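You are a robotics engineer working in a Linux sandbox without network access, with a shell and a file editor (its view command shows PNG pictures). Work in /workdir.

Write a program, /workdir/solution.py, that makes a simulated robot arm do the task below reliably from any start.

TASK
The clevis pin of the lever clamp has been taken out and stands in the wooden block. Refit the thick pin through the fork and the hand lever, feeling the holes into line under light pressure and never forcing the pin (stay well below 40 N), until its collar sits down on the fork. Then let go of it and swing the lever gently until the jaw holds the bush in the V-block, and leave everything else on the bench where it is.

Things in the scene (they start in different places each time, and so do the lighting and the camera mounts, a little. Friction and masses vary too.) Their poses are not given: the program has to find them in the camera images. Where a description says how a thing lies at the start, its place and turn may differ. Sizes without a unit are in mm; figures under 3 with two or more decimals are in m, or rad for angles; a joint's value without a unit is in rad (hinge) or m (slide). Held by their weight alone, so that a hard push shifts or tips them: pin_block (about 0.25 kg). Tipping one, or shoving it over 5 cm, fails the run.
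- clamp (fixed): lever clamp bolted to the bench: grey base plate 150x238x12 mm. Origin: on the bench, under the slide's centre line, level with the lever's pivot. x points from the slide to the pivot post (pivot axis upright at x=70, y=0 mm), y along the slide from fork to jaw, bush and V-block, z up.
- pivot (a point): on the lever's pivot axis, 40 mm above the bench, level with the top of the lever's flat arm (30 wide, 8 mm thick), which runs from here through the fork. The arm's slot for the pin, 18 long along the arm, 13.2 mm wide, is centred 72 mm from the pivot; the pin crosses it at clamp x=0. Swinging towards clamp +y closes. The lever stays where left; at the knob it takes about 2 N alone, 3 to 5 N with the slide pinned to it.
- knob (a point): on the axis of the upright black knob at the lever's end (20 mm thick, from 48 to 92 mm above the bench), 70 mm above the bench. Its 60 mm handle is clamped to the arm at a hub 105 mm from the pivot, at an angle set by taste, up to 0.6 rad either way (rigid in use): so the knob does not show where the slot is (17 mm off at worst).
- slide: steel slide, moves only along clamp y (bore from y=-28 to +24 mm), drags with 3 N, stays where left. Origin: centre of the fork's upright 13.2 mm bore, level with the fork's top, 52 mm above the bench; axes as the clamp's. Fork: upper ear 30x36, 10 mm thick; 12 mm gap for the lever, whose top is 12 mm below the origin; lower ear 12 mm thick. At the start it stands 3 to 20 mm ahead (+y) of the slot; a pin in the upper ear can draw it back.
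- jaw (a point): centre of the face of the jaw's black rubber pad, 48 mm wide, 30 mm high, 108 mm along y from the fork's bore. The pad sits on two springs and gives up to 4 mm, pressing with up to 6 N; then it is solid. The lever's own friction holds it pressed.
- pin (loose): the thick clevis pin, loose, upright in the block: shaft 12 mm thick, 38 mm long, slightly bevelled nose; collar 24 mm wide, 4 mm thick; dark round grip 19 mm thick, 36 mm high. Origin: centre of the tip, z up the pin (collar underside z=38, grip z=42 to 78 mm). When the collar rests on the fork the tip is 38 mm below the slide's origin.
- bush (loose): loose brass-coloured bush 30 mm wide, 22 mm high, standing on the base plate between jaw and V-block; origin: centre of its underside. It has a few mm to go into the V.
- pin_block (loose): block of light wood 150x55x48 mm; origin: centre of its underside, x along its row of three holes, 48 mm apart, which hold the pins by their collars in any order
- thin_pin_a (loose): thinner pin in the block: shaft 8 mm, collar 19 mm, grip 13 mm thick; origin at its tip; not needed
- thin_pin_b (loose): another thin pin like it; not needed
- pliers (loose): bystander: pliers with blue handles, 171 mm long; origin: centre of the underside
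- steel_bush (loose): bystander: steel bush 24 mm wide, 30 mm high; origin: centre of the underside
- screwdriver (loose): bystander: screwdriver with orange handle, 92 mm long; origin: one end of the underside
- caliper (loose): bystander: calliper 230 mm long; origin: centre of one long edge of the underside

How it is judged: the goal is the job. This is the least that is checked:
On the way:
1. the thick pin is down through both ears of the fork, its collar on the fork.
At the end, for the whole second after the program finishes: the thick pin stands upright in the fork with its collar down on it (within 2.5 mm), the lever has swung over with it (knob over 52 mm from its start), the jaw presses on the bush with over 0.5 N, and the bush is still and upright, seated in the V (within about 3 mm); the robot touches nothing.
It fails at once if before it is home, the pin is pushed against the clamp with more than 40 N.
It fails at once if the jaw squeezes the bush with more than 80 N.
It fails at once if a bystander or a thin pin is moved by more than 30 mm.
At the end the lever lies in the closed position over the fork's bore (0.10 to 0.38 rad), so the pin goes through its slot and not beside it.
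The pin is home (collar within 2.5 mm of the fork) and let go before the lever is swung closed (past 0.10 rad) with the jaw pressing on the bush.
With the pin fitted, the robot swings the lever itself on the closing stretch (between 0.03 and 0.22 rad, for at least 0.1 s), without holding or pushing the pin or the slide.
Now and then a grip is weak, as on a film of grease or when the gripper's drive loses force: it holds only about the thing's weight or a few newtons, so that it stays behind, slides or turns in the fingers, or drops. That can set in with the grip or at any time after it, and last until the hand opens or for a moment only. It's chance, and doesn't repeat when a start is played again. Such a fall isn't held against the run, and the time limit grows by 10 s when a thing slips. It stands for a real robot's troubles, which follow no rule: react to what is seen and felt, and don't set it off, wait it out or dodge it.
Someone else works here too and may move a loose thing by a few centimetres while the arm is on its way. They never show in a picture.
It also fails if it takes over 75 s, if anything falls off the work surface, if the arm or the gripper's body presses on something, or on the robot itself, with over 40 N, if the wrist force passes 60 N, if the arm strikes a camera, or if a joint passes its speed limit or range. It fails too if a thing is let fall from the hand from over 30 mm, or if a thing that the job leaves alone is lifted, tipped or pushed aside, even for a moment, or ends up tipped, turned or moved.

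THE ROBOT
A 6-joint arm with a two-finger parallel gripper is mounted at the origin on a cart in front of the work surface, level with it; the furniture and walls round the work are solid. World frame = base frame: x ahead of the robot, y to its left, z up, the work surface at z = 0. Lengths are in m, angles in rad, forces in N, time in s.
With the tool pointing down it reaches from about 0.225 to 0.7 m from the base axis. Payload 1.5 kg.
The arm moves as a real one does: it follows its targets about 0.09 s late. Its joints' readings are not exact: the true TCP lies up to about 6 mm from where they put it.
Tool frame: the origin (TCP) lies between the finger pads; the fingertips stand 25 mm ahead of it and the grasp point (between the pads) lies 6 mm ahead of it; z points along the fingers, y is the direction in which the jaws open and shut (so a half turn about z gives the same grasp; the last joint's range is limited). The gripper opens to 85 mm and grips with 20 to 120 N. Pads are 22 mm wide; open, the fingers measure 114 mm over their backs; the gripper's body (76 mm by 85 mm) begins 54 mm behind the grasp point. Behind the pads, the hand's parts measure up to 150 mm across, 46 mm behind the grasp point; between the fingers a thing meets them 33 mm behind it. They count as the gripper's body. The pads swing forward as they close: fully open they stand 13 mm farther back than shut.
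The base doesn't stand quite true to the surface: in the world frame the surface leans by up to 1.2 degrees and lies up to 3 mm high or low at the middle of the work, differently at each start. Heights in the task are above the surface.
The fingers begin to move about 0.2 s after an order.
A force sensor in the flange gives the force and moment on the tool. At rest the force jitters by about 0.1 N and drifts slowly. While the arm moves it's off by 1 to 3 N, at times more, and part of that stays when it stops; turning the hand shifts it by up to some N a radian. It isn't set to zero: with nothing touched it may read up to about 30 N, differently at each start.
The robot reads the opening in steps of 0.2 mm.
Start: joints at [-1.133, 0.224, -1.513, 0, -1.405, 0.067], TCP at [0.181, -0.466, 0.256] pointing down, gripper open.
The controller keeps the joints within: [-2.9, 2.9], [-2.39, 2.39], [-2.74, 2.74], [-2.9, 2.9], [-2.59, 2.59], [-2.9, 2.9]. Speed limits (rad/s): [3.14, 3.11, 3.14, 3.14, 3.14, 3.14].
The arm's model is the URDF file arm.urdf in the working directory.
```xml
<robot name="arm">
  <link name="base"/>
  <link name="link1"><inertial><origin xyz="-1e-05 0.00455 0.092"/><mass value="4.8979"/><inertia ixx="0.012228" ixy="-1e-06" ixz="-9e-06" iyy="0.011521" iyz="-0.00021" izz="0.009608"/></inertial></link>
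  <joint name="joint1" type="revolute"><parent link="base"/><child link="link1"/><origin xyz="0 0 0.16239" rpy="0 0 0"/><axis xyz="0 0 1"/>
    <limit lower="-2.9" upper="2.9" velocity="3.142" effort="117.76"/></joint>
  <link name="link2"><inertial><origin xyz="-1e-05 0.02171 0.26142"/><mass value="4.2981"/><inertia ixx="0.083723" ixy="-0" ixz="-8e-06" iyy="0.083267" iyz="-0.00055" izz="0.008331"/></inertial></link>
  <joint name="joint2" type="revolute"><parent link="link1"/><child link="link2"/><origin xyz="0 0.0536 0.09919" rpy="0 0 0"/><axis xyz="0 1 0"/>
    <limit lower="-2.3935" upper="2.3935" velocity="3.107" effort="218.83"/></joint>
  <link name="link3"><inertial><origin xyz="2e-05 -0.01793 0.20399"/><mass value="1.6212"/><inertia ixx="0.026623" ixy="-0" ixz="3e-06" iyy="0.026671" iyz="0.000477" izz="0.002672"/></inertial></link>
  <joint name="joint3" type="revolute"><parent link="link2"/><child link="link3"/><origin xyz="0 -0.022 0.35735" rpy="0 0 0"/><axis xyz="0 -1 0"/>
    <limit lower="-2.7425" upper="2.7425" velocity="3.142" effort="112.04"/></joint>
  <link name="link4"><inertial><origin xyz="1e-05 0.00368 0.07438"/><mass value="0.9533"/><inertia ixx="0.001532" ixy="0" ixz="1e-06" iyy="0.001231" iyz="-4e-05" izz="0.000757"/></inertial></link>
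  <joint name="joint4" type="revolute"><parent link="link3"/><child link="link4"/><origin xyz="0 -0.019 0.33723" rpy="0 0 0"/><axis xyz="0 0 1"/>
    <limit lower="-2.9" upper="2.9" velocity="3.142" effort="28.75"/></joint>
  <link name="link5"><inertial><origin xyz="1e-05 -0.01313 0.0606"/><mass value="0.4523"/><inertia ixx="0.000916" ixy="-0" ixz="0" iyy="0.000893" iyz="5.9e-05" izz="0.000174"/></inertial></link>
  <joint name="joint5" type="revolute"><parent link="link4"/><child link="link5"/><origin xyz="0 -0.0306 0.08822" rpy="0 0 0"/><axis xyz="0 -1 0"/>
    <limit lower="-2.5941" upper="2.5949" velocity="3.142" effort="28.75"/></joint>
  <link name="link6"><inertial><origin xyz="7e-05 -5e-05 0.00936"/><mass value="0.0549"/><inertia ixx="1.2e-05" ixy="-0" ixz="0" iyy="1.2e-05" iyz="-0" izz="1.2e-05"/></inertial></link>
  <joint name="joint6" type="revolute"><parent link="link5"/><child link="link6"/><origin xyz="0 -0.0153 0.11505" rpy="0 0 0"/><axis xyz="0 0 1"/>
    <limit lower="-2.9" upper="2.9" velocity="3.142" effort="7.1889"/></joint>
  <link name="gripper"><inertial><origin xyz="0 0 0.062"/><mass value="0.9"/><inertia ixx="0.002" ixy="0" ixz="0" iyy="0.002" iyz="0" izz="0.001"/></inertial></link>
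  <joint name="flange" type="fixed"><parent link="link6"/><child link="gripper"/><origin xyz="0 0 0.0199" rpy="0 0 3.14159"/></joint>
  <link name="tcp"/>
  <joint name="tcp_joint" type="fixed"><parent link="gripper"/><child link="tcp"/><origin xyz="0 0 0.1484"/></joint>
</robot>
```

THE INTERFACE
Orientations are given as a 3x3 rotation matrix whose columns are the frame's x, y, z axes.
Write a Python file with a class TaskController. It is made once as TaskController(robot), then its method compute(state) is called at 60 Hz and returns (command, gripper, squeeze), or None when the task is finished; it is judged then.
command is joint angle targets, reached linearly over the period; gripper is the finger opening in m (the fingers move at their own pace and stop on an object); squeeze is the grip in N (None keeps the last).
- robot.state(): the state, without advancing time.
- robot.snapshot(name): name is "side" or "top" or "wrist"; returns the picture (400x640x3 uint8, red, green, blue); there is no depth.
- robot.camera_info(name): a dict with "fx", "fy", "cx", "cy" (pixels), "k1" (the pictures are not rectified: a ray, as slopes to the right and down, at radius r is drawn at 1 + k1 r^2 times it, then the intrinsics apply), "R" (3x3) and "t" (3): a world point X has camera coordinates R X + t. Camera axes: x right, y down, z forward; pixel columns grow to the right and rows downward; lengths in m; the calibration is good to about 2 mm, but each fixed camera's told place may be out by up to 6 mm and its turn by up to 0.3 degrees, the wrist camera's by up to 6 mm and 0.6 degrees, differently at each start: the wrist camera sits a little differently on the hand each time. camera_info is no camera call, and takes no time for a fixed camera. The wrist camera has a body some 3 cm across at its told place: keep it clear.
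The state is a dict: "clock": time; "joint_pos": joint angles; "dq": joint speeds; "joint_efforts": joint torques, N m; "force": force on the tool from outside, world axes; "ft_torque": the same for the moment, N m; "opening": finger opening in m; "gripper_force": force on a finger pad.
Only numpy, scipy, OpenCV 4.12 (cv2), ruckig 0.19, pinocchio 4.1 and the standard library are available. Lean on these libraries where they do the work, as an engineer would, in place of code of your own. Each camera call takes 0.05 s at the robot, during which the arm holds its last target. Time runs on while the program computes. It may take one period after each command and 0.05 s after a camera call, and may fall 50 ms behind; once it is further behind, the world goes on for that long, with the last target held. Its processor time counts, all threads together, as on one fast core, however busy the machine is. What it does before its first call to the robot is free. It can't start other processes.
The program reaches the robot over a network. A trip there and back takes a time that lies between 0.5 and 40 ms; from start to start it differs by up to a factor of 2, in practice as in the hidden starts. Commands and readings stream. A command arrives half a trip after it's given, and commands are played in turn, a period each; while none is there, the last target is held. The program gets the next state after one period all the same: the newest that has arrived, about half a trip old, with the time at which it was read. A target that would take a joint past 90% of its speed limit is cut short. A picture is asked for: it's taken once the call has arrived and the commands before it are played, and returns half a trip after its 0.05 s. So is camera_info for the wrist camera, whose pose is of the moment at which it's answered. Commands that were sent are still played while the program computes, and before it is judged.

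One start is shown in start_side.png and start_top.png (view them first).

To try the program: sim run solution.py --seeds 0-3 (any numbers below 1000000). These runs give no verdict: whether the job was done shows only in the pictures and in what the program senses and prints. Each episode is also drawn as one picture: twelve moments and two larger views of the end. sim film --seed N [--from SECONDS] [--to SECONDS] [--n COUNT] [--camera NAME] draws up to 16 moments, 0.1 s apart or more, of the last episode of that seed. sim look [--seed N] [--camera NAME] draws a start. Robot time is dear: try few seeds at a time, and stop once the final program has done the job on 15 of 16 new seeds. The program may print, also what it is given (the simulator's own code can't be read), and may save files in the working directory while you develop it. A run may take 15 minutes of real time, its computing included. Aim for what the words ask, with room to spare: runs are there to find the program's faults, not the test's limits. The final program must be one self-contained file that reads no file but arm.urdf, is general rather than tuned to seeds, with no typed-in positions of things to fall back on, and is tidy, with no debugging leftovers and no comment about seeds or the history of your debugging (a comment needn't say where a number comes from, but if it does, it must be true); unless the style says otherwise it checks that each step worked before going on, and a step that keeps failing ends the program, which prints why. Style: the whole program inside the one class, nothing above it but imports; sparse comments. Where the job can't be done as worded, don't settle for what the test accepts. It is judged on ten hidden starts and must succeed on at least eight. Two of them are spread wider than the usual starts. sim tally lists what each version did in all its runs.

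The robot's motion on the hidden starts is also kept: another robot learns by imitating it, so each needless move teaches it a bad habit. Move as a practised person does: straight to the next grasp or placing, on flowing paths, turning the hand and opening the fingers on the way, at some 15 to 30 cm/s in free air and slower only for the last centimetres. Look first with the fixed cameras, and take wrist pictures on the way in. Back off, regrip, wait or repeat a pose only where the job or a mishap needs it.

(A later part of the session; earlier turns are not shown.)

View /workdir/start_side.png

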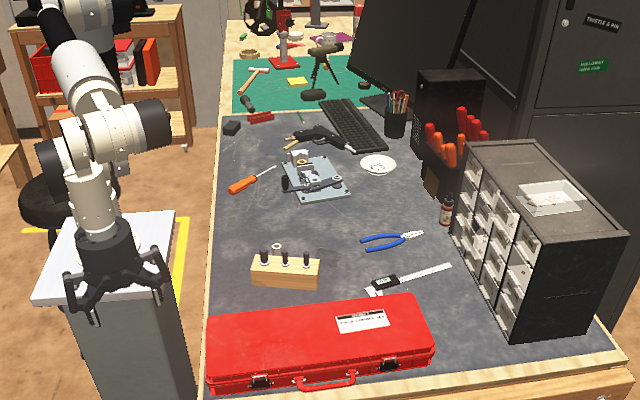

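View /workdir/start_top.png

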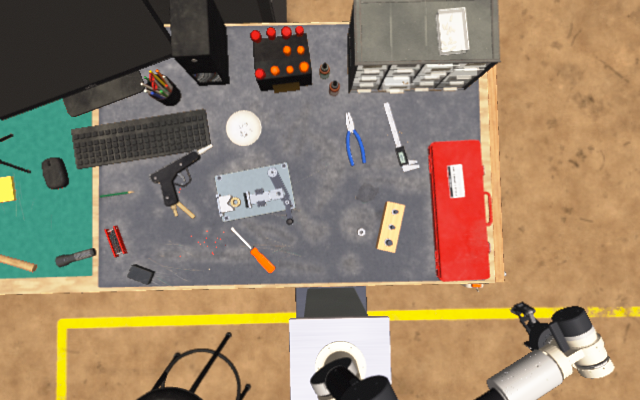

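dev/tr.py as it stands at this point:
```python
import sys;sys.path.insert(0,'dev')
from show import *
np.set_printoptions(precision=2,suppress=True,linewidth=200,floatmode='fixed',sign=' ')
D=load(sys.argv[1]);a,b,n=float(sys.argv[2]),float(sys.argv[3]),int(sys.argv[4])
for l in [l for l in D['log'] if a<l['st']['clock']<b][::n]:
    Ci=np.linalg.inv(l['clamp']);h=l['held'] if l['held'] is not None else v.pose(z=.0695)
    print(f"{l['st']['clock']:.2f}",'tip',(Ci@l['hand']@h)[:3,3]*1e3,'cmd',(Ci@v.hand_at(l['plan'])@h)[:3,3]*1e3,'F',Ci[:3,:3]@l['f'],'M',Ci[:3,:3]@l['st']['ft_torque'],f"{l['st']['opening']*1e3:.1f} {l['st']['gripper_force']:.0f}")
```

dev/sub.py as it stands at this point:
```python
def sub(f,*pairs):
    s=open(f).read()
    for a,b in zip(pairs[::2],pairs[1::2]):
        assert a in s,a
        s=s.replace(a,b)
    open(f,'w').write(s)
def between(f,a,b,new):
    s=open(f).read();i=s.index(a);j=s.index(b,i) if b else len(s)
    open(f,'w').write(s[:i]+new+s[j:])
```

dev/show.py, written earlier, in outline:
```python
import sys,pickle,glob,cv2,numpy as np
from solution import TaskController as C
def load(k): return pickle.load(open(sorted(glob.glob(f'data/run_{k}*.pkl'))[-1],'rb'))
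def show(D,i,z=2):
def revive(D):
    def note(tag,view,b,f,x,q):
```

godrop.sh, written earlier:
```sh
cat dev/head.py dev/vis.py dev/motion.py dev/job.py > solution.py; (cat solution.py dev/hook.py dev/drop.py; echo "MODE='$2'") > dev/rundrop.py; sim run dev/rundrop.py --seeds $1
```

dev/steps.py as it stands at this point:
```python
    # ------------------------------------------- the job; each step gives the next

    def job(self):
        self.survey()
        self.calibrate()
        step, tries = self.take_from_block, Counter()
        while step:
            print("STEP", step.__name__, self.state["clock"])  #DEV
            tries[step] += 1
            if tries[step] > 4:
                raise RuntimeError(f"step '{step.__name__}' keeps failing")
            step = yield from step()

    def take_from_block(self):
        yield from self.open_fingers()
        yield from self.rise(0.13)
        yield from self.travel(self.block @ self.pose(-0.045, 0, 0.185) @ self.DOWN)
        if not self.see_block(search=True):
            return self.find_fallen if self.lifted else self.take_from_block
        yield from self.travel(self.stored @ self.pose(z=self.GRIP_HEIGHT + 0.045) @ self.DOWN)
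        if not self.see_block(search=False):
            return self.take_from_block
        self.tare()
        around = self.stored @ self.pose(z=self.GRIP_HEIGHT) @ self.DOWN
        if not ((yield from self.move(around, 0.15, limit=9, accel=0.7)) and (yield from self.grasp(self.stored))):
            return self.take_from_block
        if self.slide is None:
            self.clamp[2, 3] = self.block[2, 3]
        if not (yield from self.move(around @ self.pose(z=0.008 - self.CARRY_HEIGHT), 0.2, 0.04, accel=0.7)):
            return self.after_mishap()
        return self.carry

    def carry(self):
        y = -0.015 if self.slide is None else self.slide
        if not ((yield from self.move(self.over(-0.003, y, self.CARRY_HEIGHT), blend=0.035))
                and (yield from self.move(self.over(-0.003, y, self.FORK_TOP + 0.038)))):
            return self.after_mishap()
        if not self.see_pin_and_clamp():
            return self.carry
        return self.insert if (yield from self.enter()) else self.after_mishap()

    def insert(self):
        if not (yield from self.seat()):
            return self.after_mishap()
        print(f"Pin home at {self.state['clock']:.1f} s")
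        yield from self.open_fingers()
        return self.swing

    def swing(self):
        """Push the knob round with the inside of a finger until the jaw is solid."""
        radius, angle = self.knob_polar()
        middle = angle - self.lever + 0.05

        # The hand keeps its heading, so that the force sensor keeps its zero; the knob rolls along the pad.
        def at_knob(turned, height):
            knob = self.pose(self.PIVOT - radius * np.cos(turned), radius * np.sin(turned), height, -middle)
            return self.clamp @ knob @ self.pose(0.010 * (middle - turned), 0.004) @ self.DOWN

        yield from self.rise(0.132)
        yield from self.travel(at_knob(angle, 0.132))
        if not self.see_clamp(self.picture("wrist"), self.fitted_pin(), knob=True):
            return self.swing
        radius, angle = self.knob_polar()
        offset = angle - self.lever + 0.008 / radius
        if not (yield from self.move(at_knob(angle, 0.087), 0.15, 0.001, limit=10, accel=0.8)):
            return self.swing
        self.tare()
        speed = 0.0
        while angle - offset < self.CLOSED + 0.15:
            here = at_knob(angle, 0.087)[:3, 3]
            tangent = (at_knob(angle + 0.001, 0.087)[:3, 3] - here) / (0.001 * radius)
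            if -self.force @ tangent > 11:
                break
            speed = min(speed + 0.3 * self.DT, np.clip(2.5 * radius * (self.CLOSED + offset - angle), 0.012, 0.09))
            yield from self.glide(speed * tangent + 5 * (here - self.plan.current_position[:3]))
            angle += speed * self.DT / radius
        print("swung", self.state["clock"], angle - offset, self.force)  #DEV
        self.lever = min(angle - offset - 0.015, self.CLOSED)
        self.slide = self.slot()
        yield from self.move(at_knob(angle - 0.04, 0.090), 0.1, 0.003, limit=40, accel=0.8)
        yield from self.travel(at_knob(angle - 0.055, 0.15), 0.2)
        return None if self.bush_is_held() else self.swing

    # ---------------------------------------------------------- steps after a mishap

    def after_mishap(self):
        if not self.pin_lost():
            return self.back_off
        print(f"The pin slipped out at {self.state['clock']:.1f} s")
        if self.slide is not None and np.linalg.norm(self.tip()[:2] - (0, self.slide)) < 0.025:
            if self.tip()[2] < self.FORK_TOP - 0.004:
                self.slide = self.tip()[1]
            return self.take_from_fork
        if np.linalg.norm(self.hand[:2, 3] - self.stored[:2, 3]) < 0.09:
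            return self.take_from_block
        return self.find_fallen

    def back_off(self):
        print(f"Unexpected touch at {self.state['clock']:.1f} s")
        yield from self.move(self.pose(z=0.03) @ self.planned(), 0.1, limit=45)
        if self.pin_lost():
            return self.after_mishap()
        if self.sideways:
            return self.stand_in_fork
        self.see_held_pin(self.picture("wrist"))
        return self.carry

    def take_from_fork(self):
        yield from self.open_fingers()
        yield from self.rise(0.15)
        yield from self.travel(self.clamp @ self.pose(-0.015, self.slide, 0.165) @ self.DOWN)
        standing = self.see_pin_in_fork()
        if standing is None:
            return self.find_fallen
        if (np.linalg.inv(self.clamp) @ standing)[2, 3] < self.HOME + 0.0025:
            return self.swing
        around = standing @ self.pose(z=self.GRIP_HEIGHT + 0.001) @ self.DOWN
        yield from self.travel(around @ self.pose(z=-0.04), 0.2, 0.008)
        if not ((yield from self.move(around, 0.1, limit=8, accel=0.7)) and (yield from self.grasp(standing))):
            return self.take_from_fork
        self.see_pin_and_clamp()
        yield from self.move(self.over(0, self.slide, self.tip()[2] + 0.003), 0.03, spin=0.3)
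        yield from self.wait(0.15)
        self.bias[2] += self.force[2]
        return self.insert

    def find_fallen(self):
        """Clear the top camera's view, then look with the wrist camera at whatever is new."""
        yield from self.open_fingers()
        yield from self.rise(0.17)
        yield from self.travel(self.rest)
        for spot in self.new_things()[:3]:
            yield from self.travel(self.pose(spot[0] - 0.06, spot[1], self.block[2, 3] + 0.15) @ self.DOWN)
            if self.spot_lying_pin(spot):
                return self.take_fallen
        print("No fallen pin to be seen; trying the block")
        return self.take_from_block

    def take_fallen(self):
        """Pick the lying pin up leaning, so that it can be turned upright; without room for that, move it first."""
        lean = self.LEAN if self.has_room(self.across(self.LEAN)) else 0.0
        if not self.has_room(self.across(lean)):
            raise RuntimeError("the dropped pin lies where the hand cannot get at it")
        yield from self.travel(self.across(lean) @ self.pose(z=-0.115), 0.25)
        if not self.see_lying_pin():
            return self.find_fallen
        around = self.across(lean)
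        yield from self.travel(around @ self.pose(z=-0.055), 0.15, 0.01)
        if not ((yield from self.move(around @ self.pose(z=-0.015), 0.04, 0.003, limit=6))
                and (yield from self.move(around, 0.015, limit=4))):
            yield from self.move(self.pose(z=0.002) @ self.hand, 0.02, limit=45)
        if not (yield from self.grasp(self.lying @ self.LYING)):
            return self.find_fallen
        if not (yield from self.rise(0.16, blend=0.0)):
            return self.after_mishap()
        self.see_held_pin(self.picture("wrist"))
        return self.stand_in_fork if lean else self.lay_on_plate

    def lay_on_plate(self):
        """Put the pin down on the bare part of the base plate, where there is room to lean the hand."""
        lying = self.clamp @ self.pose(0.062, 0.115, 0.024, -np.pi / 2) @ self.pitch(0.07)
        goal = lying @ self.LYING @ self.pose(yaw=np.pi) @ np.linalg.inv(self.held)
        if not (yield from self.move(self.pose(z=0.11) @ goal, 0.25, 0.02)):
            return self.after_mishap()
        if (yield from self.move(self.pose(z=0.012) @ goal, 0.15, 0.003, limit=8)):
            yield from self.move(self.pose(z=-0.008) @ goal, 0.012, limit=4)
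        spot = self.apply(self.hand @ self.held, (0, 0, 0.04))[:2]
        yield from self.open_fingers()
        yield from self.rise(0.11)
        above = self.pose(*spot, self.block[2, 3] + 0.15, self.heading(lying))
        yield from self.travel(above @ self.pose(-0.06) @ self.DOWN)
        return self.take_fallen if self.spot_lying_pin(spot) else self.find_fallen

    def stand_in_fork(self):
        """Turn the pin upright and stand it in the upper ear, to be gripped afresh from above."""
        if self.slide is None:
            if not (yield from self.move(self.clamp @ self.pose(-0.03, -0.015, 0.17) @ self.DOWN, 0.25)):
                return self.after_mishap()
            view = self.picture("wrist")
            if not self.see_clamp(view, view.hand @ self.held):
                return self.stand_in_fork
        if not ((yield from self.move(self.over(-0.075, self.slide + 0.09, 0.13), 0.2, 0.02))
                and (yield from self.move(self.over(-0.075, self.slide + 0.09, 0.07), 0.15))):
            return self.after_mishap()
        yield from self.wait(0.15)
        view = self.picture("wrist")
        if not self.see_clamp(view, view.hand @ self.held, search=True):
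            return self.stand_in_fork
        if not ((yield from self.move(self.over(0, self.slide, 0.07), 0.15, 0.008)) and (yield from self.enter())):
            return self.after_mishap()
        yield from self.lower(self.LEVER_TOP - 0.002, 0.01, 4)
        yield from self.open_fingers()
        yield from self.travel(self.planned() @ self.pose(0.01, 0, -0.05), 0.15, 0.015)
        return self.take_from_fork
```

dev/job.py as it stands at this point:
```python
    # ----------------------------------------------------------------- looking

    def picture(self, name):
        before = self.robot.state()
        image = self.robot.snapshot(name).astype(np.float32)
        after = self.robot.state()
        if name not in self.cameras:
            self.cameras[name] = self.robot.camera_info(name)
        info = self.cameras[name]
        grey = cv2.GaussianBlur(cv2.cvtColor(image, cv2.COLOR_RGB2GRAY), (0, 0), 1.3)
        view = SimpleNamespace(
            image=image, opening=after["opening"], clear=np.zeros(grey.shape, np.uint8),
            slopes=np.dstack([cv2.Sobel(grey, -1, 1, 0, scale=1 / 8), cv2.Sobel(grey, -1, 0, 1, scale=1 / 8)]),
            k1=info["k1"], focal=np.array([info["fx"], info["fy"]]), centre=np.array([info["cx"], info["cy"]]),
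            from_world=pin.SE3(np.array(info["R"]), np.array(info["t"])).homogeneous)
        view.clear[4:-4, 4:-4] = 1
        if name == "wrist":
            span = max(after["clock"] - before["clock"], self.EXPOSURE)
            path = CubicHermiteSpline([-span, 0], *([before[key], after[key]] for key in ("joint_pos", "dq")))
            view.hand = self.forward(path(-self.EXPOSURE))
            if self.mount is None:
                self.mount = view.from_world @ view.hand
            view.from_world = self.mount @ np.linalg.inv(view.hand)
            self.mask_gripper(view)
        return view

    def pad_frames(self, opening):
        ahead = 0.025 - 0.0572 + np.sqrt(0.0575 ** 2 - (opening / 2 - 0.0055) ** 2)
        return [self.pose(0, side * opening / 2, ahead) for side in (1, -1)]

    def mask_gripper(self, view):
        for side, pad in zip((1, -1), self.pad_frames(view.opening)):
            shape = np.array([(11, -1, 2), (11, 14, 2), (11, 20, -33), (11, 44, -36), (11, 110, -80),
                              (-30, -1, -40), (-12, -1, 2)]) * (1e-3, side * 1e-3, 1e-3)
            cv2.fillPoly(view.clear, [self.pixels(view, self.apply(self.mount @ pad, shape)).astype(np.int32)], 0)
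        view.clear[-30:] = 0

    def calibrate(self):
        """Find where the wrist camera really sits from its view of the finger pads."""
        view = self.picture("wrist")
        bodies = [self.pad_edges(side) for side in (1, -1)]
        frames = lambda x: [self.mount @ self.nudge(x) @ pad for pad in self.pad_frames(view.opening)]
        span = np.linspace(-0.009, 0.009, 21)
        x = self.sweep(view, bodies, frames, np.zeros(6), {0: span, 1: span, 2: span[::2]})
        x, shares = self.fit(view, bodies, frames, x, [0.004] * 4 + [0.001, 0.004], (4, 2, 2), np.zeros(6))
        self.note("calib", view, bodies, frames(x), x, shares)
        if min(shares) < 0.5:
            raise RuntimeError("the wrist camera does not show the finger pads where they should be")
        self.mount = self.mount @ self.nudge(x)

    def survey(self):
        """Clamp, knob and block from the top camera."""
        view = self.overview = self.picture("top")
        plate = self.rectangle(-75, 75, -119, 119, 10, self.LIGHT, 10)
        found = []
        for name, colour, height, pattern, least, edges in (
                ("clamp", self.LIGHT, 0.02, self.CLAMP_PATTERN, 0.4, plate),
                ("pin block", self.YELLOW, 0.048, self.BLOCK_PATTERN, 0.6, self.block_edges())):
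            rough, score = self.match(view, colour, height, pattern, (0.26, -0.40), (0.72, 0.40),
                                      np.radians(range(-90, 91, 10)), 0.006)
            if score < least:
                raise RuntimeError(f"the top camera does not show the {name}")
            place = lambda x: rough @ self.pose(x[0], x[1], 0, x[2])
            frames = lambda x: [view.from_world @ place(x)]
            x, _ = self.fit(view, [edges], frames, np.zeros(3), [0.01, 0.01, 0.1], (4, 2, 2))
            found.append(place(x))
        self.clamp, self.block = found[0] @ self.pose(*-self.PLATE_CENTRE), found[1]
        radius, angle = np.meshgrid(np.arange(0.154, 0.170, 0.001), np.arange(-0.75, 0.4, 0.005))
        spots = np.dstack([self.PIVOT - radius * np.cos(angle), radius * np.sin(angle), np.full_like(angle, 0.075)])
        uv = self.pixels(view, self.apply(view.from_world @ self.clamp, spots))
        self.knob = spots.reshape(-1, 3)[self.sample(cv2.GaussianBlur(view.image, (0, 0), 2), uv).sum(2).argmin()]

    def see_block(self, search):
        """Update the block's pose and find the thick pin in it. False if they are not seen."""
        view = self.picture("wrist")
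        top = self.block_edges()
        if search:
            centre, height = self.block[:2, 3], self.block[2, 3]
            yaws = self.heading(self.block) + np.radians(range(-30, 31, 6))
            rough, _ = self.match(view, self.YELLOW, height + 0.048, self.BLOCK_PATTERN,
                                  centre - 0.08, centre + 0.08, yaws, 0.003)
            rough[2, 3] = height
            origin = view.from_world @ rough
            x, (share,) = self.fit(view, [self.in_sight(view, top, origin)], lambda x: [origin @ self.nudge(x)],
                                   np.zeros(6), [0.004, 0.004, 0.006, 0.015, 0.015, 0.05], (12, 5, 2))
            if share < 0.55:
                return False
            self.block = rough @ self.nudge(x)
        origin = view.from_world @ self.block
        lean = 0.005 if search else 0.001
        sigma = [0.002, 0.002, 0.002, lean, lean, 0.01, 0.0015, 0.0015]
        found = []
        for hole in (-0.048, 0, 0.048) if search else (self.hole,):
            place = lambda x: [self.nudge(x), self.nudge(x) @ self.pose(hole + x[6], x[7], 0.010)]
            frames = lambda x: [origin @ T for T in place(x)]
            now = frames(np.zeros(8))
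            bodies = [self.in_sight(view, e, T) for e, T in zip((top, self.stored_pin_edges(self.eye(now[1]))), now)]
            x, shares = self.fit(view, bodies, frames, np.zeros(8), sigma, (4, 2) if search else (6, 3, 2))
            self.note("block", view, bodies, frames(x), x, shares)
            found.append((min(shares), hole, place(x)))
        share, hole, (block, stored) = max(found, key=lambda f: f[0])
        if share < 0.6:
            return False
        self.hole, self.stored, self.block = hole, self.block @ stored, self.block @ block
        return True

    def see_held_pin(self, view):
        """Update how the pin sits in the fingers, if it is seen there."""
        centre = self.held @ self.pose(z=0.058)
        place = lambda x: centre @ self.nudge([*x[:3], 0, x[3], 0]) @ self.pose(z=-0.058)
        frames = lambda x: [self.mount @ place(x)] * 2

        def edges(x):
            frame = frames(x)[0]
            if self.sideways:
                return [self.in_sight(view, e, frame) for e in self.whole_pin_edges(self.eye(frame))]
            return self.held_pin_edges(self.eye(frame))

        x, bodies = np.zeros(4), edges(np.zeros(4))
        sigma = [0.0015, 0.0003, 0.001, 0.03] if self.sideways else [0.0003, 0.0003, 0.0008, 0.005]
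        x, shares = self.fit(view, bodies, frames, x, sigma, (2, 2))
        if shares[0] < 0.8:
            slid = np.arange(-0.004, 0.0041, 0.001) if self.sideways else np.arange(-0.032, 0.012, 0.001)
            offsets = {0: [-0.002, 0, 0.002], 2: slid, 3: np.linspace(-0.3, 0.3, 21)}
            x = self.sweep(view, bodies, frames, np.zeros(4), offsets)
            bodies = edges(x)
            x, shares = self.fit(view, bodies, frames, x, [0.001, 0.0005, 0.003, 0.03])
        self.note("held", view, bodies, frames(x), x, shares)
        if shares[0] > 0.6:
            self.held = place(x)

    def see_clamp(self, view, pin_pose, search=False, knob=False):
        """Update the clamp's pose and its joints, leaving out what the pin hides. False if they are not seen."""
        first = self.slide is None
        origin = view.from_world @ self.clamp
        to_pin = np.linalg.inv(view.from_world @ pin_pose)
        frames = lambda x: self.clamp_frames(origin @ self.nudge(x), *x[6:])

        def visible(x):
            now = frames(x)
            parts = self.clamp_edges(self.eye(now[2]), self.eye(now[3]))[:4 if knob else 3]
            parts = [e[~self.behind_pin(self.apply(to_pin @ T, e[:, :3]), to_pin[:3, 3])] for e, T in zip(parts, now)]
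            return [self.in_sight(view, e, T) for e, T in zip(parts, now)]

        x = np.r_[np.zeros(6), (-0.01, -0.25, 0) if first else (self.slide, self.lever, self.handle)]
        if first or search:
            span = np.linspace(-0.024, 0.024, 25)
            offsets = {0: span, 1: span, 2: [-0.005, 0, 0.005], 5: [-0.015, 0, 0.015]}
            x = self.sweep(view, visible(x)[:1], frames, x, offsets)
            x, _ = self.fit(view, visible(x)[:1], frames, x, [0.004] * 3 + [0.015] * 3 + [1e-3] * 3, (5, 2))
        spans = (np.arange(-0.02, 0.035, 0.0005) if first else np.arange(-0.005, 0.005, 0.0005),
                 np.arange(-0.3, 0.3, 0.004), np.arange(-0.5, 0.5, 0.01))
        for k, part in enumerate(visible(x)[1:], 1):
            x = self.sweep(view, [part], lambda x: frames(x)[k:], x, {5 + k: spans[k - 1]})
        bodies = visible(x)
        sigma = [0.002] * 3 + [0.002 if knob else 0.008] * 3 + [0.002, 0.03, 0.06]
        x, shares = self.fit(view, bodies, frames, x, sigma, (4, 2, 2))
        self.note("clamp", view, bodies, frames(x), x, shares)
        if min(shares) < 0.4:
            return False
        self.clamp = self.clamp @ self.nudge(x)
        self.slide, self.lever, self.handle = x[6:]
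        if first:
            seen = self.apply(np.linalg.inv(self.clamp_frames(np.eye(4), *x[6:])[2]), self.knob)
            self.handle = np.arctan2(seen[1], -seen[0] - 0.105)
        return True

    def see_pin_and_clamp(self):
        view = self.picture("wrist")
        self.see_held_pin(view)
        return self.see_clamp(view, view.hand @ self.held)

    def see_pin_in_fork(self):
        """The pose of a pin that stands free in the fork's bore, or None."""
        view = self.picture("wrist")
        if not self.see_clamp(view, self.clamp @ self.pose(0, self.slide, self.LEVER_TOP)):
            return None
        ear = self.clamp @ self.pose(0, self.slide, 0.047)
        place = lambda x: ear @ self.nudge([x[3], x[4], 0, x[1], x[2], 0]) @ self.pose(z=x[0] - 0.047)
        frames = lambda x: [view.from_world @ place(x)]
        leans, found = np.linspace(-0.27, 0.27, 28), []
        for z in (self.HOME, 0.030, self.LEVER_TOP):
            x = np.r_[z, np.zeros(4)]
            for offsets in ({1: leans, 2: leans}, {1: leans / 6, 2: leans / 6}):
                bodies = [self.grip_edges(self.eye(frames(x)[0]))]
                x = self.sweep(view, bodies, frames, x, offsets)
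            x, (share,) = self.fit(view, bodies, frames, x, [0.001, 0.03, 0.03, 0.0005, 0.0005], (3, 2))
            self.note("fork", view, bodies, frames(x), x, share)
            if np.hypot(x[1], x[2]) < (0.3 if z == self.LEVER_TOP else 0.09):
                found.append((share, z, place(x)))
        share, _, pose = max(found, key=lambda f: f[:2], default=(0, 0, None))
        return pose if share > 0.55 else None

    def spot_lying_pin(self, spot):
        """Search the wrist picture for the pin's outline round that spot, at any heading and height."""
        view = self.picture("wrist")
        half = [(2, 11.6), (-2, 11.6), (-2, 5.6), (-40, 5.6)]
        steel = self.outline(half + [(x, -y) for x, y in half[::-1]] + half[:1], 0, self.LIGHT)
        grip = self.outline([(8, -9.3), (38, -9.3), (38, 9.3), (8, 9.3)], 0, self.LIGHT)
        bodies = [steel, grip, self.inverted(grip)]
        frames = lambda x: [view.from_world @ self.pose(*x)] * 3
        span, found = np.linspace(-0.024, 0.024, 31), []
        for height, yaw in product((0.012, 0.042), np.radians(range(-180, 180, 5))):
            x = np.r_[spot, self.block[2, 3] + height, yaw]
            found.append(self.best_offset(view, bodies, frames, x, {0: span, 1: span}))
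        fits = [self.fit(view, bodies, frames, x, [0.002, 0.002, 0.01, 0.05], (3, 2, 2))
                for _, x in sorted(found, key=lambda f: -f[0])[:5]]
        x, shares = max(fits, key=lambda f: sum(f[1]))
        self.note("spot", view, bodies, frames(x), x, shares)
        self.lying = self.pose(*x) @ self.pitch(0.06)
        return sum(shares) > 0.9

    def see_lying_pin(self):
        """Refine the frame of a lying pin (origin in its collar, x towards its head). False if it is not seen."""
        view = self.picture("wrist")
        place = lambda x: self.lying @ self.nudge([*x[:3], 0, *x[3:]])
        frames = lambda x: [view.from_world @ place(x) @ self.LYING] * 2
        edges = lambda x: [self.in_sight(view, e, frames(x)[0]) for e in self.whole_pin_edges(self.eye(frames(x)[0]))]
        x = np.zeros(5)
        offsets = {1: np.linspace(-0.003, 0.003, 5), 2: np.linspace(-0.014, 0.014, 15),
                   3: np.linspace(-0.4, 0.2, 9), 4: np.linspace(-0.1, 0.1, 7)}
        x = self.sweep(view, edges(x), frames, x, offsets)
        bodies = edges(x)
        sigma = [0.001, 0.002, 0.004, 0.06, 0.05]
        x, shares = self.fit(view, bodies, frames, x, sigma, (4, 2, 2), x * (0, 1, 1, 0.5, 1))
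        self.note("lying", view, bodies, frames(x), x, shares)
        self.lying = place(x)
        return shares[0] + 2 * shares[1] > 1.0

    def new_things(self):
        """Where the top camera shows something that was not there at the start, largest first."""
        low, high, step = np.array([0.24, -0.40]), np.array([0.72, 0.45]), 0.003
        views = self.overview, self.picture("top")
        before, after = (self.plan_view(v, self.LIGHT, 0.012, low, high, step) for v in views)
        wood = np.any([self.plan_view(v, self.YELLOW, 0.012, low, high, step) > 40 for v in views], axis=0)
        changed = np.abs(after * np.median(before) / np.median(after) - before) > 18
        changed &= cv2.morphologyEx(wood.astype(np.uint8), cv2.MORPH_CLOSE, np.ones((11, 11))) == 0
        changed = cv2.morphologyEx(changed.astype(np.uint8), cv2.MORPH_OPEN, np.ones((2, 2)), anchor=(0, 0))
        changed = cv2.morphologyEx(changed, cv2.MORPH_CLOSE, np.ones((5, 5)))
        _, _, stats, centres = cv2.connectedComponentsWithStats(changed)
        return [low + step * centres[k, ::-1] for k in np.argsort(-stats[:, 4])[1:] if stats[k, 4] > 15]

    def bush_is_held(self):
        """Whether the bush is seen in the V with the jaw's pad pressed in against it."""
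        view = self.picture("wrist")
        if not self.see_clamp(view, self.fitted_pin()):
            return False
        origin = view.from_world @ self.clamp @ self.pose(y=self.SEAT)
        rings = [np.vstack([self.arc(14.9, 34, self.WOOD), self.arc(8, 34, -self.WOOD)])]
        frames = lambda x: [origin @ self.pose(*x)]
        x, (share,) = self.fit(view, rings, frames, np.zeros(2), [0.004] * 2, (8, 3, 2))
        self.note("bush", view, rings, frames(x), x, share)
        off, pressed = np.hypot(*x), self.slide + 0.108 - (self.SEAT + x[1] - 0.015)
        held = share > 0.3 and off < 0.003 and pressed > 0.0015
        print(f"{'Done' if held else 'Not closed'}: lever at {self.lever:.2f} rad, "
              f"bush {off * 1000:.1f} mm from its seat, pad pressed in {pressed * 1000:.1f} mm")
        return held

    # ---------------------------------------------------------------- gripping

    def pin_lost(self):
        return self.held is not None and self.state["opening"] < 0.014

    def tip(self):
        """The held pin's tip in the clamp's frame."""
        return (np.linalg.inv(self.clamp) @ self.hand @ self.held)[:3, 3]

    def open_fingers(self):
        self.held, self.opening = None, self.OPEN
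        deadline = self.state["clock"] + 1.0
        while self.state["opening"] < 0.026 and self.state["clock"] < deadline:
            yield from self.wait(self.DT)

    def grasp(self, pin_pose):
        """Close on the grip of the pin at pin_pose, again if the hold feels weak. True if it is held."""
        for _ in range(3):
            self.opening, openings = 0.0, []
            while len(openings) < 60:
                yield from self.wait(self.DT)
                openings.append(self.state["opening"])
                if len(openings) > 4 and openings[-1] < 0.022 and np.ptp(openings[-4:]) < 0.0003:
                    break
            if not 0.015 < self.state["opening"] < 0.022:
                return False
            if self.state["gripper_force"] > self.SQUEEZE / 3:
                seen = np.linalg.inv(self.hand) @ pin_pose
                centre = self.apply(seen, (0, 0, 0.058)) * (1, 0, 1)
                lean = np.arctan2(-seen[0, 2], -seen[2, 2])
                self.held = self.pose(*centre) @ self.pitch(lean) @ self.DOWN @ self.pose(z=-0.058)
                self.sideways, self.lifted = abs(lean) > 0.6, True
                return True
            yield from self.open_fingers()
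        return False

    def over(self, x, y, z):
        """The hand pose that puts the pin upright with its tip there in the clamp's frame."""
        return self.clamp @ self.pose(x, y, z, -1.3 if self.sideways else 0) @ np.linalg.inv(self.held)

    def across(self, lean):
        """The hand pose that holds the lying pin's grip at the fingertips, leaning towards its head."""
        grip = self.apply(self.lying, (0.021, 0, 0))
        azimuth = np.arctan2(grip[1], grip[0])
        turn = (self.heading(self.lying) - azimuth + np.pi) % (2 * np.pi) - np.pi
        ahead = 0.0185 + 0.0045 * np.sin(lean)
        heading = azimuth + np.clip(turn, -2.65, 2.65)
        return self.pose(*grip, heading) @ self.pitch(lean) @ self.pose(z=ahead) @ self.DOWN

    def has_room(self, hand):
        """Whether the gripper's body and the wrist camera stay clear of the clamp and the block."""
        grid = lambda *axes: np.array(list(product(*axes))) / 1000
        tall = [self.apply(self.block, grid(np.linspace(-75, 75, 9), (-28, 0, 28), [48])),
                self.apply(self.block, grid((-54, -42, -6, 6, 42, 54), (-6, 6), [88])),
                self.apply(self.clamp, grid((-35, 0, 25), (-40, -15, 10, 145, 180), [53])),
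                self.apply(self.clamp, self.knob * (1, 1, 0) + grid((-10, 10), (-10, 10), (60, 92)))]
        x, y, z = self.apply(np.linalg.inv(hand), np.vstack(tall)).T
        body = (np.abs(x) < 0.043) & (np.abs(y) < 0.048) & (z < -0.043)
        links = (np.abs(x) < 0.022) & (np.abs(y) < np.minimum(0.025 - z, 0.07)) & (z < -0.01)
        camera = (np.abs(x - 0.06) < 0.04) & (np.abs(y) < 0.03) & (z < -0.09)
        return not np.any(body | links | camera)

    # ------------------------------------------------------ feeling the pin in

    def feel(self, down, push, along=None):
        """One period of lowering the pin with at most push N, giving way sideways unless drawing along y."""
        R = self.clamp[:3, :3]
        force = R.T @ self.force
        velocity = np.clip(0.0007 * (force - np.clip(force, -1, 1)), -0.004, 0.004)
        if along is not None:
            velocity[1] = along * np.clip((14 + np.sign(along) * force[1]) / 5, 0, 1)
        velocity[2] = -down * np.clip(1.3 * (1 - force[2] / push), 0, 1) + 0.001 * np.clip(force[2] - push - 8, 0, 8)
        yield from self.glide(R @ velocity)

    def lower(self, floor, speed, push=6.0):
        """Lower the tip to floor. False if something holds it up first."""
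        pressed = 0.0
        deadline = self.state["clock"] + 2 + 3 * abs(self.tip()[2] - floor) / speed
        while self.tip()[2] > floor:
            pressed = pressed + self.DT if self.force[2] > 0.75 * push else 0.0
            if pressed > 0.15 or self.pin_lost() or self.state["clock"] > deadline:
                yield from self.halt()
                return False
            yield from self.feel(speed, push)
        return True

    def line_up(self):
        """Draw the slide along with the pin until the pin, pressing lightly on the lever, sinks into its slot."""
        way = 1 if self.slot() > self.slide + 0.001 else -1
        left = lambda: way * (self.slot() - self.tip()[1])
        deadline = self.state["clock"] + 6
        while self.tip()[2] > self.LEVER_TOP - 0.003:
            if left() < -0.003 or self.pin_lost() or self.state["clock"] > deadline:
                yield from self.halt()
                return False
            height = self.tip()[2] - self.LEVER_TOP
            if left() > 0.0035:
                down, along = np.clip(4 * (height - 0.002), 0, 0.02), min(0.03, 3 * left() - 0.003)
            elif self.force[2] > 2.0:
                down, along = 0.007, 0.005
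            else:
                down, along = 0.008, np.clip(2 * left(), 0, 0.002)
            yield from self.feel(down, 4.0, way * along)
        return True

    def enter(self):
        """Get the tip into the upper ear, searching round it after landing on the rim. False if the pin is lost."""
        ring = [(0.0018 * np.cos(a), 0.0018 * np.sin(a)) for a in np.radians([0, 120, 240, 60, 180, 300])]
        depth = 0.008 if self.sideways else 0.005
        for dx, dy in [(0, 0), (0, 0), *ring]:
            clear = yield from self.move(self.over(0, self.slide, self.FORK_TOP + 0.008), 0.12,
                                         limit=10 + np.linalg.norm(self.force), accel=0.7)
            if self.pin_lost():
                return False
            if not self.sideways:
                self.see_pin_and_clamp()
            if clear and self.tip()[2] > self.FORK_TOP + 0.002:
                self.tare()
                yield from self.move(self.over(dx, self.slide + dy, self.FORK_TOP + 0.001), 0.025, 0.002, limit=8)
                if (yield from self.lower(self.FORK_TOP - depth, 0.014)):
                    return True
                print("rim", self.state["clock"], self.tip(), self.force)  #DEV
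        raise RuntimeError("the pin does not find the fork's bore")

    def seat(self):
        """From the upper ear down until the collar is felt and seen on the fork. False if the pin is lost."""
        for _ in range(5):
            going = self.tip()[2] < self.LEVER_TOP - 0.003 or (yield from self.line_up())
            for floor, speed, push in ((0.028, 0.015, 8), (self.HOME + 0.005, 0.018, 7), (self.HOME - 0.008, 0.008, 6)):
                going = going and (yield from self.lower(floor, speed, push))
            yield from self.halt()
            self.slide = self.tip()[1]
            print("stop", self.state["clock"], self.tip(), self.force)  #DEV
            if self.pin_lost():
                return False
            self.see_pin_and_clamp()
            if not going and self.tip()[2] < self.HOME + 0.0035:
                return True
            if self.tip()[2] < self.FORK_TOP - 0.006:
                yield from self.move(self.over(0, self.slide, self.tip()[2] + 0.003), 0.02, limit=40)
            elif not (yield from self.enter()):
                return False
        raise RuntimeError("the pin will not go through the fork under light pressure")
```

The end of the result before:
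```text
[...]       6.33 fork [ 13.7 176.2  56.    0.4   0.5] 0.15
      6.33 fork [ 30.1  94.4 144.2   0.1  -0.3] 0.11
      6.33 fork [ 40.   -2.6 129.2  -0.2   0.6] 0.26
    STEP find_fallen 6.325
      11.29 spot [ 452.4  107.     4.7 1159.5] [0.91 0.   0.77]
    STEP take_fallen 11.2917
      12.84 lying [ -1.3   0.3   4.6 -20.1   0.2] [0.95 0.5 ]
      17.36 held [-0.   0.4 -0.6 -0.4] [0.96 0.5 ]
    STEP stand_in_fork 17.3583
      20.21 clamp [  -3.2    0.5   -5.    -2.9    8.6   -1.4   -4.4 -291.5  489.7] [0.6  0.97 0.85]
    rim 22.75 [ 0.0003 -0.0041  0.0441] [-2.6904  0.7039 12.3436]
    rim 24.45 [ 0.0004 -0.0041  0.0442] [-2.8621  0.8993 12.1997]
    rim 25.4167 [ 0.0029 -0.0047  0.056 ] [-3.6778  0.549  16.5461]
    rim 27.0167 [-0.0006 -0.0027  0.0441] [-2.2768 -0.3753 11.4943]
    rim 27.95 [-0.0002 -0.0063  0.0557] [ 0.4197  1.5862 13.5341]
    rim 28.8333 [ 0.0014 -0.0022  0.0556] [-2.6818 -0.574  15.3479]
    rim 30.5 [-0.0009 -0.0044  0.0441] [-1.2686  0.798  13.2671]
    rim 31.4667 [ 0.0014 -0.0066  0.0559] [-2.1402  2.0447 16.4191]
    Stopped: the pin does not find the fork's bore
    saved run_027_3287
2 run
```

```bash
cd /workdir; python3 dev/tr.py 028 24.6 27.1 8; python3 dev/tr.py 026 21.8 23.0 12;python3 dev/tr.py 017 21.4 22.8 12; sim film --seed 10 --from 20.5 --to 27.1 --n 12 --camera wrist
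```

```bash
cd /workdir; cp $(ls -t pics/part_*_10.png | head -1) /tmp/a.png
```

View /tmp/a.png

```text
24.62 tip [ 62.95  87.21  40.87] cmd [ 62.34  93.51  28.24] F [ 0.34  0.88  0.60] M [-1.03  0.50 -0.92] 38.0 0
24.75 tip [ 62.37  92.16  29.05] cmd [ 62.99  92.31  29.95] F [ 0.52  0.48 -1.09] M [-1.03  0.51 -0.92] 38.0 0
24.88 tip [ 62.92  92.30  29.26] cmd [ 62.97  94.20  30.44] F [ 0.11 -0.30  0.04] M [-1.06  0.49 -0.94] 38.0 0
25.02 tip [ 62.25  94.63  29.22] cmd [ 62.90  96.32  25.69] F [-0.46  0.03  0.05] M [-1.02  0.51 -0.93] 38.0 0
25.15 tip [ 63.01  97.06  25.37] cmd [ 62.83  98.44  20.91] F [-0.20  0.14 -0.61] M [-1.06  0.50 -0.93] 38.0 0
25.28 tip [ 63.33  99.02  20.88] cmd [  62.76  100.57   16.13] F [ 0.14  0.09 -0.27] M [-1.04  0.53 -0.92] 38.0 0
25.42 tip [  62.84  100.91   15.72] cmd [  62.70  102.69   11.35] F [-0.19 -0.15  0.06] M [-1.04  0.52 -0.92] 38.0 0
25.55 tip [  62.63  102.96   10.78] cmd [  62.63  104.82    6.57] F [ 0.39 -0.19 -0.24] M [-1.03  0.51 -0.93] 38.0 0
25.68 tip [  62.60  105.09    6.04] cmd [  62.56  106.94    1.78] F [-0.52  0.05 -0.15] M [-1.03  0.53 -0.91] 38.0 0
25.82 tip [  62.51  107.19    1.24] cmd [ 62.49 109.06  -3.00] F [-0.13  0.10  0.51] M [-1.03  0.50 -0.92] 38.0 0
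25.95 tip [ 63.57 108.76  -3.04] cmd [ 62.42 111.16  -7.72] F [ 3.57 -2.66  6.31] M [-0.88  0.10 -1.12] 38.0 3
26.08 tip [ 64.92 110.22  -6.55] cmd [ 62.44 111.59  -8.67] F [ 5.00 -1.03  4.28] M [-0.94 -0.25 -1.31] 38.0 3
26.22 tip [ 65.01 110.53  -7.32] cmd [ 63.60 110.88  -6.55] F [ 2.72 -1.00  1.74] M [-1.01 -0.11 -1.25] 38.0 2
26.35 tip [ 65.08 110.43  -7.13] cmd [ 64.81 110.13  -4.34] F [ 0.93  0.26 -2.32] M [-1.07 -0.04 -1.20] 38.0 2
26.48 tip [ 64.93 110.07  -6.14] cmd [ 64.88 110.08  -4.21] F [ 1.87  2.11 -6.78] M [-1.23 -0.50 -1.39] 38.0 3
26.62 tip [ 64.80 109.99  -5.26] cmd [ 64.88 110.08  -4.21] F [ 2.06  1.94 -6.89] M [-1.29 -0.43 -1.35] 38.0 2
26.75 tip [ 63.58 109.50  -3.69] cmd [ 64.88 110.08  -4.21] F [-3.19  1.37 -2.20] M [-1.03  0.50 -0.91] 23.5 0
26.88 tip [ 64.30 109.36  -2.95] cmd [ 64.88 110.08  -4.21] F [-3.38  1.11 -2.50] M [-1.05  0.50 -0.90] 3.5 0
27.02 tip [ 64.36 109.38  -2.90] cmd [ 64.88 110.08  -4.21] F [-3.48  1.11 -2.47] M [-1.04  0.49 -0.92] 0.0 0
21.82 tip [ 0.04 -6.34 58.38] cmd [-0.00 -5.94 55.83] F [ 0.43  0.04  0.39] M [ 0.94  0.05  0.07] 16.2 60
22.02 tip [-0.13 -6.36 54.02] cmd [-0.00 -5.94 52.30] F [ 0.61 -0.05  0.23] M [ 0.95  0.05  0.06] 16.2 60
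22.22 tip [-0.10 -6.55 51.04] cmd [-0.00 -5.94 49.50] F [ 0.18 -0.51  0.32] M [ 0.95  0.05  0.08] 16.2 60
22.42 tip [ 0.03 -5.88 48.36] cmd [-0.00 -5.94 46.70] F [ 0.51  0.15  0.06] M [ 0.91  0.05  0.07] 16.2 60
22.62 tip [ 0.00 -5.78 45.55] cmd [-0.00 -5.94 43.90] F [ 0.57  0.12  0.29] M [ 0.92  0.06  0.05] 16.2 60
22.82 tip [ 0.29 -5.91 43.23] cmd [ 0.00 -5.94 41.42] F [-0.93 -0.32  5.10] M [ 0.01 -0.04 -0.15] 16.2 60
21.41 tip [-0.08 -6.56 57.00] cmd [ 0.00 -6.12 54.59] F [-0.04  0.25  0.49] M [ 0.49  0.40  0.14] 16.4 59
21.61 tip [-0.47 -6.73 52.84] cmd [-0.00 -6.12 51.60] F [ 0.03  0.22  0.16] M [ 0.50  0.43  0.15] 16.4 59
21.81 tip [-0.42 -6.58 50.04] cmd [-0.00 -6.12 48.80] F [-0.05  0.41  0.69] M [ 0.48  0.40  0.15] 16.4 59
22.01 tip [-0.05 -6.07 47.49] cmd [-0.00 -6.12 46.00] F [ 0.02  0.31  0.74] M [ 0.50  0.41  0.14] 16.4 59
22.21 tip [ 0.01 -6.11 44.77] cmd [-0.00 -6.12 43.20] F [-0.44  0.36  0.74] M [ 0.48  0.43  0.10] 16.4 59
22.41 tip [ 0.15 -6.17 42.41] cmd [-0.00 -6.12 40.99] F [-1.22  0.47  4.48] M [-0.31  0.38 -0.13] 16.4 60
22.61 tip [ 12.59 -50.28  84.94] cmd [ 11.92 -50.27  83.48] F [-3.51 -0.24  9.98] M [-1.19  0.44 -0.52] 16.4 60
picture: /workdir/pics/part_2_10.png
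```

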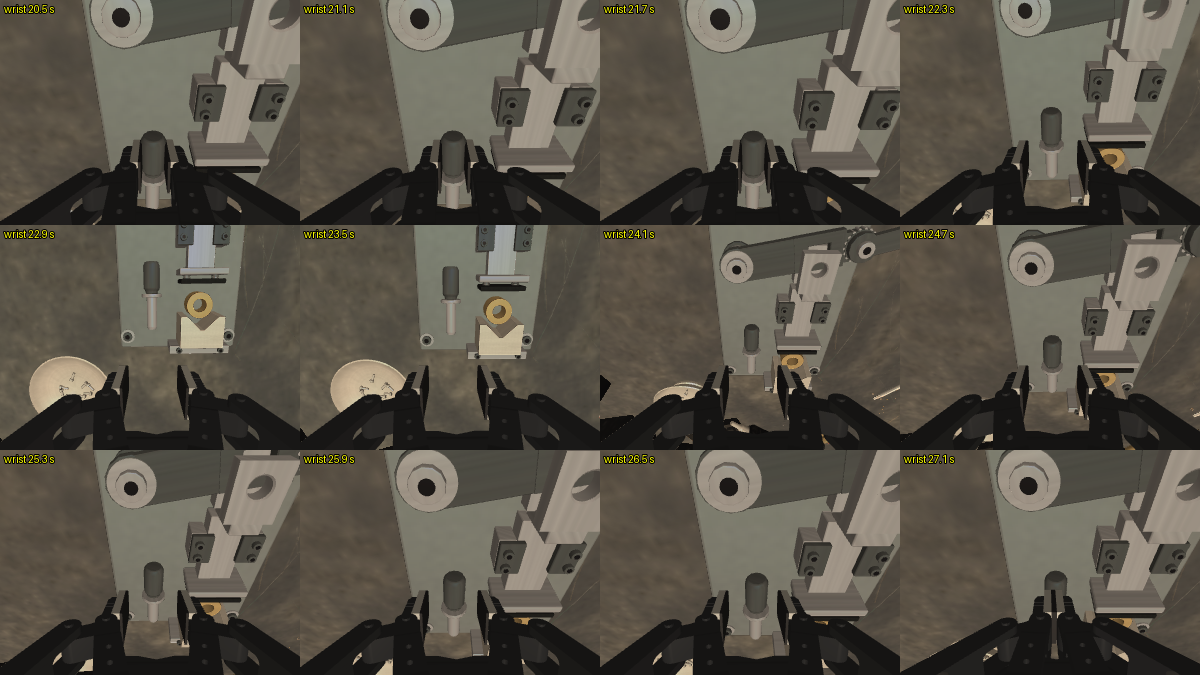

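```bash
cd /workdir; python3 - <<'E'
import sys;sys.path.insert(0,'dev')
from sub import *
sub('dev/steps.py',"self.pose(0.062, 0.115, 0.024","self.pose(0.074, 0.115, 0.024","        yield from self.lower(self.LEVER_TOP - 0.002, 0.01, 4)\n","")
sub('dev/job.py',"        depth = 0.008 if self.sideways else 0.005\n","        floor = self.LEVER_TOP - 0.003 if self.sideways else self.FORK_TOP - 0.005\n",
"                if (yield from self.lower(self.FORK_TOP - depth, 0.014)):\n","                inside = yield from self.lower(floor, 0.014)\n                if inside or (self.sideways and self.tip()[2] < self.FORK_TOP - 0.004):\n",
"                self.apply(self.clamp, self.knob","                self.apply(self.clamp, grid((-30, 30), (85, 100, 115), [46])),\n                self.apply(self.clamp, self.knob",
"(np.abs(y) < np.minimum(0.025 - z, 0.07)) & (z < -0.01)","(np.abs(y) < np.clip(0.025 - z, 0.034, 0.07)) & (z < 0.02)")
E
F='block \[\|calib\|drawn\|clamp \[\|fork \['; sh dev/godrop.sh 10-11 carry | grep -v "$F"
```

```text
seed 10: ran (49.58 s, 0.75 s of it while the program computed)
  peaks (forces smoothed over 0.04 s; joint_speed as a share of its limit): {'wrist_N': 13.15, 'joint_speed': 0.46}
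  printed:
    STEP take_from_block 0.0
    STEP carry 4.05
    DROP carry 0.36 4.7333
    The pin slipped out at 5.5 s
    STEP find_fallen 5.55
      10.68 spot [ 531.1   -4.5    9.8 1494.7] [0.91 0.5  0.46]
    STEP take_fallen 10.675
      12.51 lying [  -0.4   -0.2    7.6 -291.3   -0.4] [0.91 0.5 ]
      16.93 held [ -0.9   0.1   0.5 -26.8] [0.68 0.5 ]
    STEP lay_on_plate 16.9333
      22.96 spot [  643.7   185.6    20.7 -1759.6] [0.85 0.23 0.77]
    STEP take_fallen 22.9583
      24.11 lying [-0.3  1.   4.8 52.  -5.9] [0.74 0.5 ]
      28.57 held [ -3.1  -0.2   2.4 -47.3] [0.66 0.5 ]
    STEP stand_in_fork 28.5667
    rim 34.7417 [ 0.0004 -0.002   0.0513] [-0.5716 -1.0284 11.5715]
    rim 35.8583 [ 0.0002 -0.002   0.0513] [-1.6373 -1.0482 13.5153]
    rim 36.975 [ 0.0019 -0.0027  0.0511] [-1.6929 -1.2329 10.7008]
    rim 38.0583 [-0.0007 -0.0006  0.0514] [-1.8982 -0.913  12.9172]
    STEP take_from_fork 40.9583
    STEP find_fallen 42.8417
      48.00 spot [525.4  72.2  50.1 281.5] [0.22 0.31 0.38]
    STEP take_fallen 48.0
    Stopped: the dropped pin lies where the hand cannot get at it
    saved run_029_3415
seed 11: ran (49.01 s, 0.57 s of it while the program computed)
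  peaks (forces smoothed over 0.04 s; joint_speed as a share of its limit): {'wrist_N': 13.09, 'joint_speed': 0.45}
  printed:
    STEP take_from_block 0.0
    STEP carry 4.125
    DROP carry 0.57 4.875
      5.34 held [  1.2  -1.5   4.6 232.3] [0.31 0.23]
    The pin slipped out at 5.6 s
    STEP take_from_fork 5.6167
    STEP find_fallen 6.3833
      10.95 spot [507.7 -50.2  14.5 844.4] [0.57 0.   0.69]
    STEP take_fallen 10.95
      12.28 lying [ 3.8 -1.5 -4.6 12.6 -1.5] [0.93 0.5 ]
      16.83 held [ 0.   0.1 -1.2  5.3] [0.93 0.5 ]
    STEP lay_on_plate 16.8333
      22.97 spot [  685.1   128.2     9.4 -1867.8] [0.83 0.42 0.42]
    STEP take_fallen 22.9667
      24.03 lying [ -1.3   1.1  12.1 109.7  -7.1] [0.76 0.58]
      28.48 held [  -5.1   -0.     3.2 -115.1] [0.77 0.5 ]
    STEP stand_in_fork 28.475
    STEP take_from_fork 34.825
      38.13 held [-0.2  0.  -0.   1.2] [1.   0.46]
    STEP insert 39.4167
    stop 42.7167 [ 0.0003 -0.0214  0.0157] [-2.2883 -0.8943  8.527 ]
      42.72 held [-0.  -0.   0.3 -0.9] [1.   0.38]
    Pin home at 42.7 s
    STEP swing 43.1
    swung 46.7833 0.28101036857879225 [-8.9716 -7.2812  1.1337]
      47.53 bush [-0.4 -0.7] 0.85
    Done: lever at 0.27 rad, bush 0.8 mm from its seat, pad pressed in 4.9 mm
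    saved run_030_3414
2 run
```

```bash
cd /workdir; python3 dev/tr.py 029 38.6 41 10; python3 - <<'E'
import sys;sys.path.insert(0,'dev')
from show import *
R=[]
for k in ('029','030'):
    D=load(k);L=[n[1] for n in D['notes'] if n[0]=='lying'][-1];print([(n[0],n[1]) for n in D['notes'] if n[1]>=L])
    R.append(np.hstack([show(D,L,3)[450:950,800:1250],show(D,L+1,3)[650:1150,800:1250],show(D,[n[1] for n in D['notes'] if n[0]=='fork'][-1],2)[150:650,350:950]]))
cv2.imwrite('/tmp/a.png',np.vstack(R))
E
```

View /tmp/a.png

```text
38.61 tip [-0.13 -4.41 60.75] cmd [-0.57 -3.24 55.54] F [-0.22 -0.05  0.16] M [ 1.43  0.76 -1.04] 16.7 60
38.77 tip [-0.50 -4.16 55.34] cmd [-0.78 -3.60 52.54] F [-0.05 -0.09 -0.23] M [ 1.53  0.77 -1.03] 16.7 60
38.94 tip [-0.73 -4.48 52.05] cmd [-0.78 -3.60 50.21] F [-0.06  0.26  0.35] M [ 1.53  0.81 -1.01] 16.7 60
39.11 tip [-0.74 -4.80 50.95] cmd [-0.77 -3.59 49.31] F [  1.27   1.00  11.61] M [-0.21  0.17 -0.74] 16.7 60
39.27 tip [-0.50 -4.58 49.05] cmd [-0.67 -3.59 47.96] F [ 2.64  0.00  0.78] M [ 1.44  0.38 -0.48] 16.7 60
39.44 tip [-0.07 -4.24 47.94] cmd [-0.60 -3.59 46.69] F [ 1.53 -0.09  2.80] M [ 1.62  0.59 -0.69] 16.7 60
39.61 tip [-0.04 -4.10 46.22] cmd [-0.42 -3.59 44.66] F [ 3.48 -1.04  1.32] M [ 1.24  0.27 -0.40] 16.7 60
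39.77 tip [ 0.06 -3.93 44.30] cmd [-0.14 -3.65 42.32] F [ 3.16 -1.44  0.83] M [ 1.20  0.40 -0.59] 16.7 60
39.94 tip [ 0.17 -4.01 41.84] cmd [ 0.04 -3.70 39.99] F [ 2.30 -1.22  0.89] M [ 1.27  0.47 -0.68] 16.7 60
40.11 tip [ 0.24 -4.01 39.65] cmd [ 0.21 -3.76 37.72] F [ 2.19 -1.67  5.99] M [ 0.14  0.21 -0.76] 16.7 60
40.27 tip [ 0.55 -3.76 39.52] cmd [ 0.24 -3.86 37.60] F [-0.66 -2.29 13.64] M [-1.03  0.26 -1.24] 16.7 60
40.44 tip [ 13.60 -50.42  79.53] cmd [ 13.41 -50.51  77.57] F [-0.68 -2.40 13.80] M [-1.05  0.28 -1.27] 16.7 60
40.61 tip [ 13.70 -50.10  78.52] cmd [ 13.39 -50.45  77.61] F [ 0.05  0.21  1.25] M [ 1.47  0.79 -1.02] 28.8 0
40.77 tip [ 12.83 -47.37  78.51] cmd [ 10.42 -39.75  84.93] F [-0.13 -0.96  0.52] M [ 1.42  0.78 -1.00] 38.0 0
40.94 tip [  7.65 -33.01  87.98] cmd [  4.85 -19.68  98.66] F [-0.20  0.12 -0.43] M [ 1.41  0.75 -1.01] 38.0 0
[('lying', 9), ('held', 10), ('clamp', 11), ('clamp', 12), ('clamp', 13), ('spot', 15)]
Traceback (most recent call last):
  File "<stdin>", line 6, in <module>
IndexError: list index out of range
```

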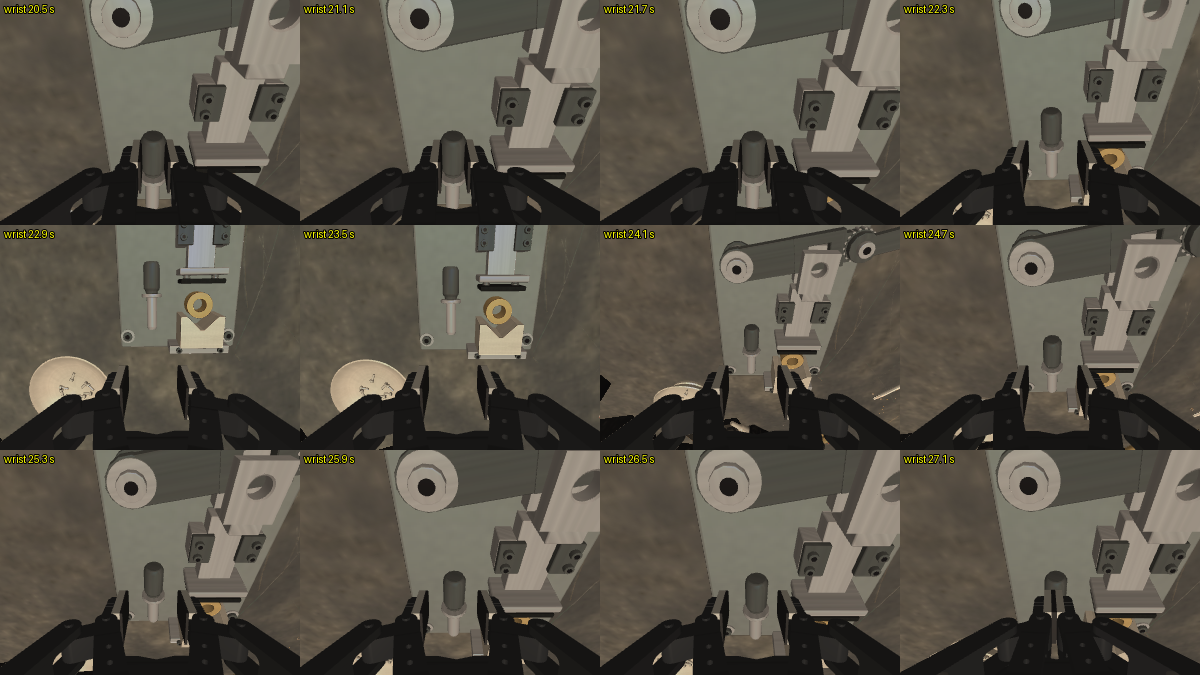

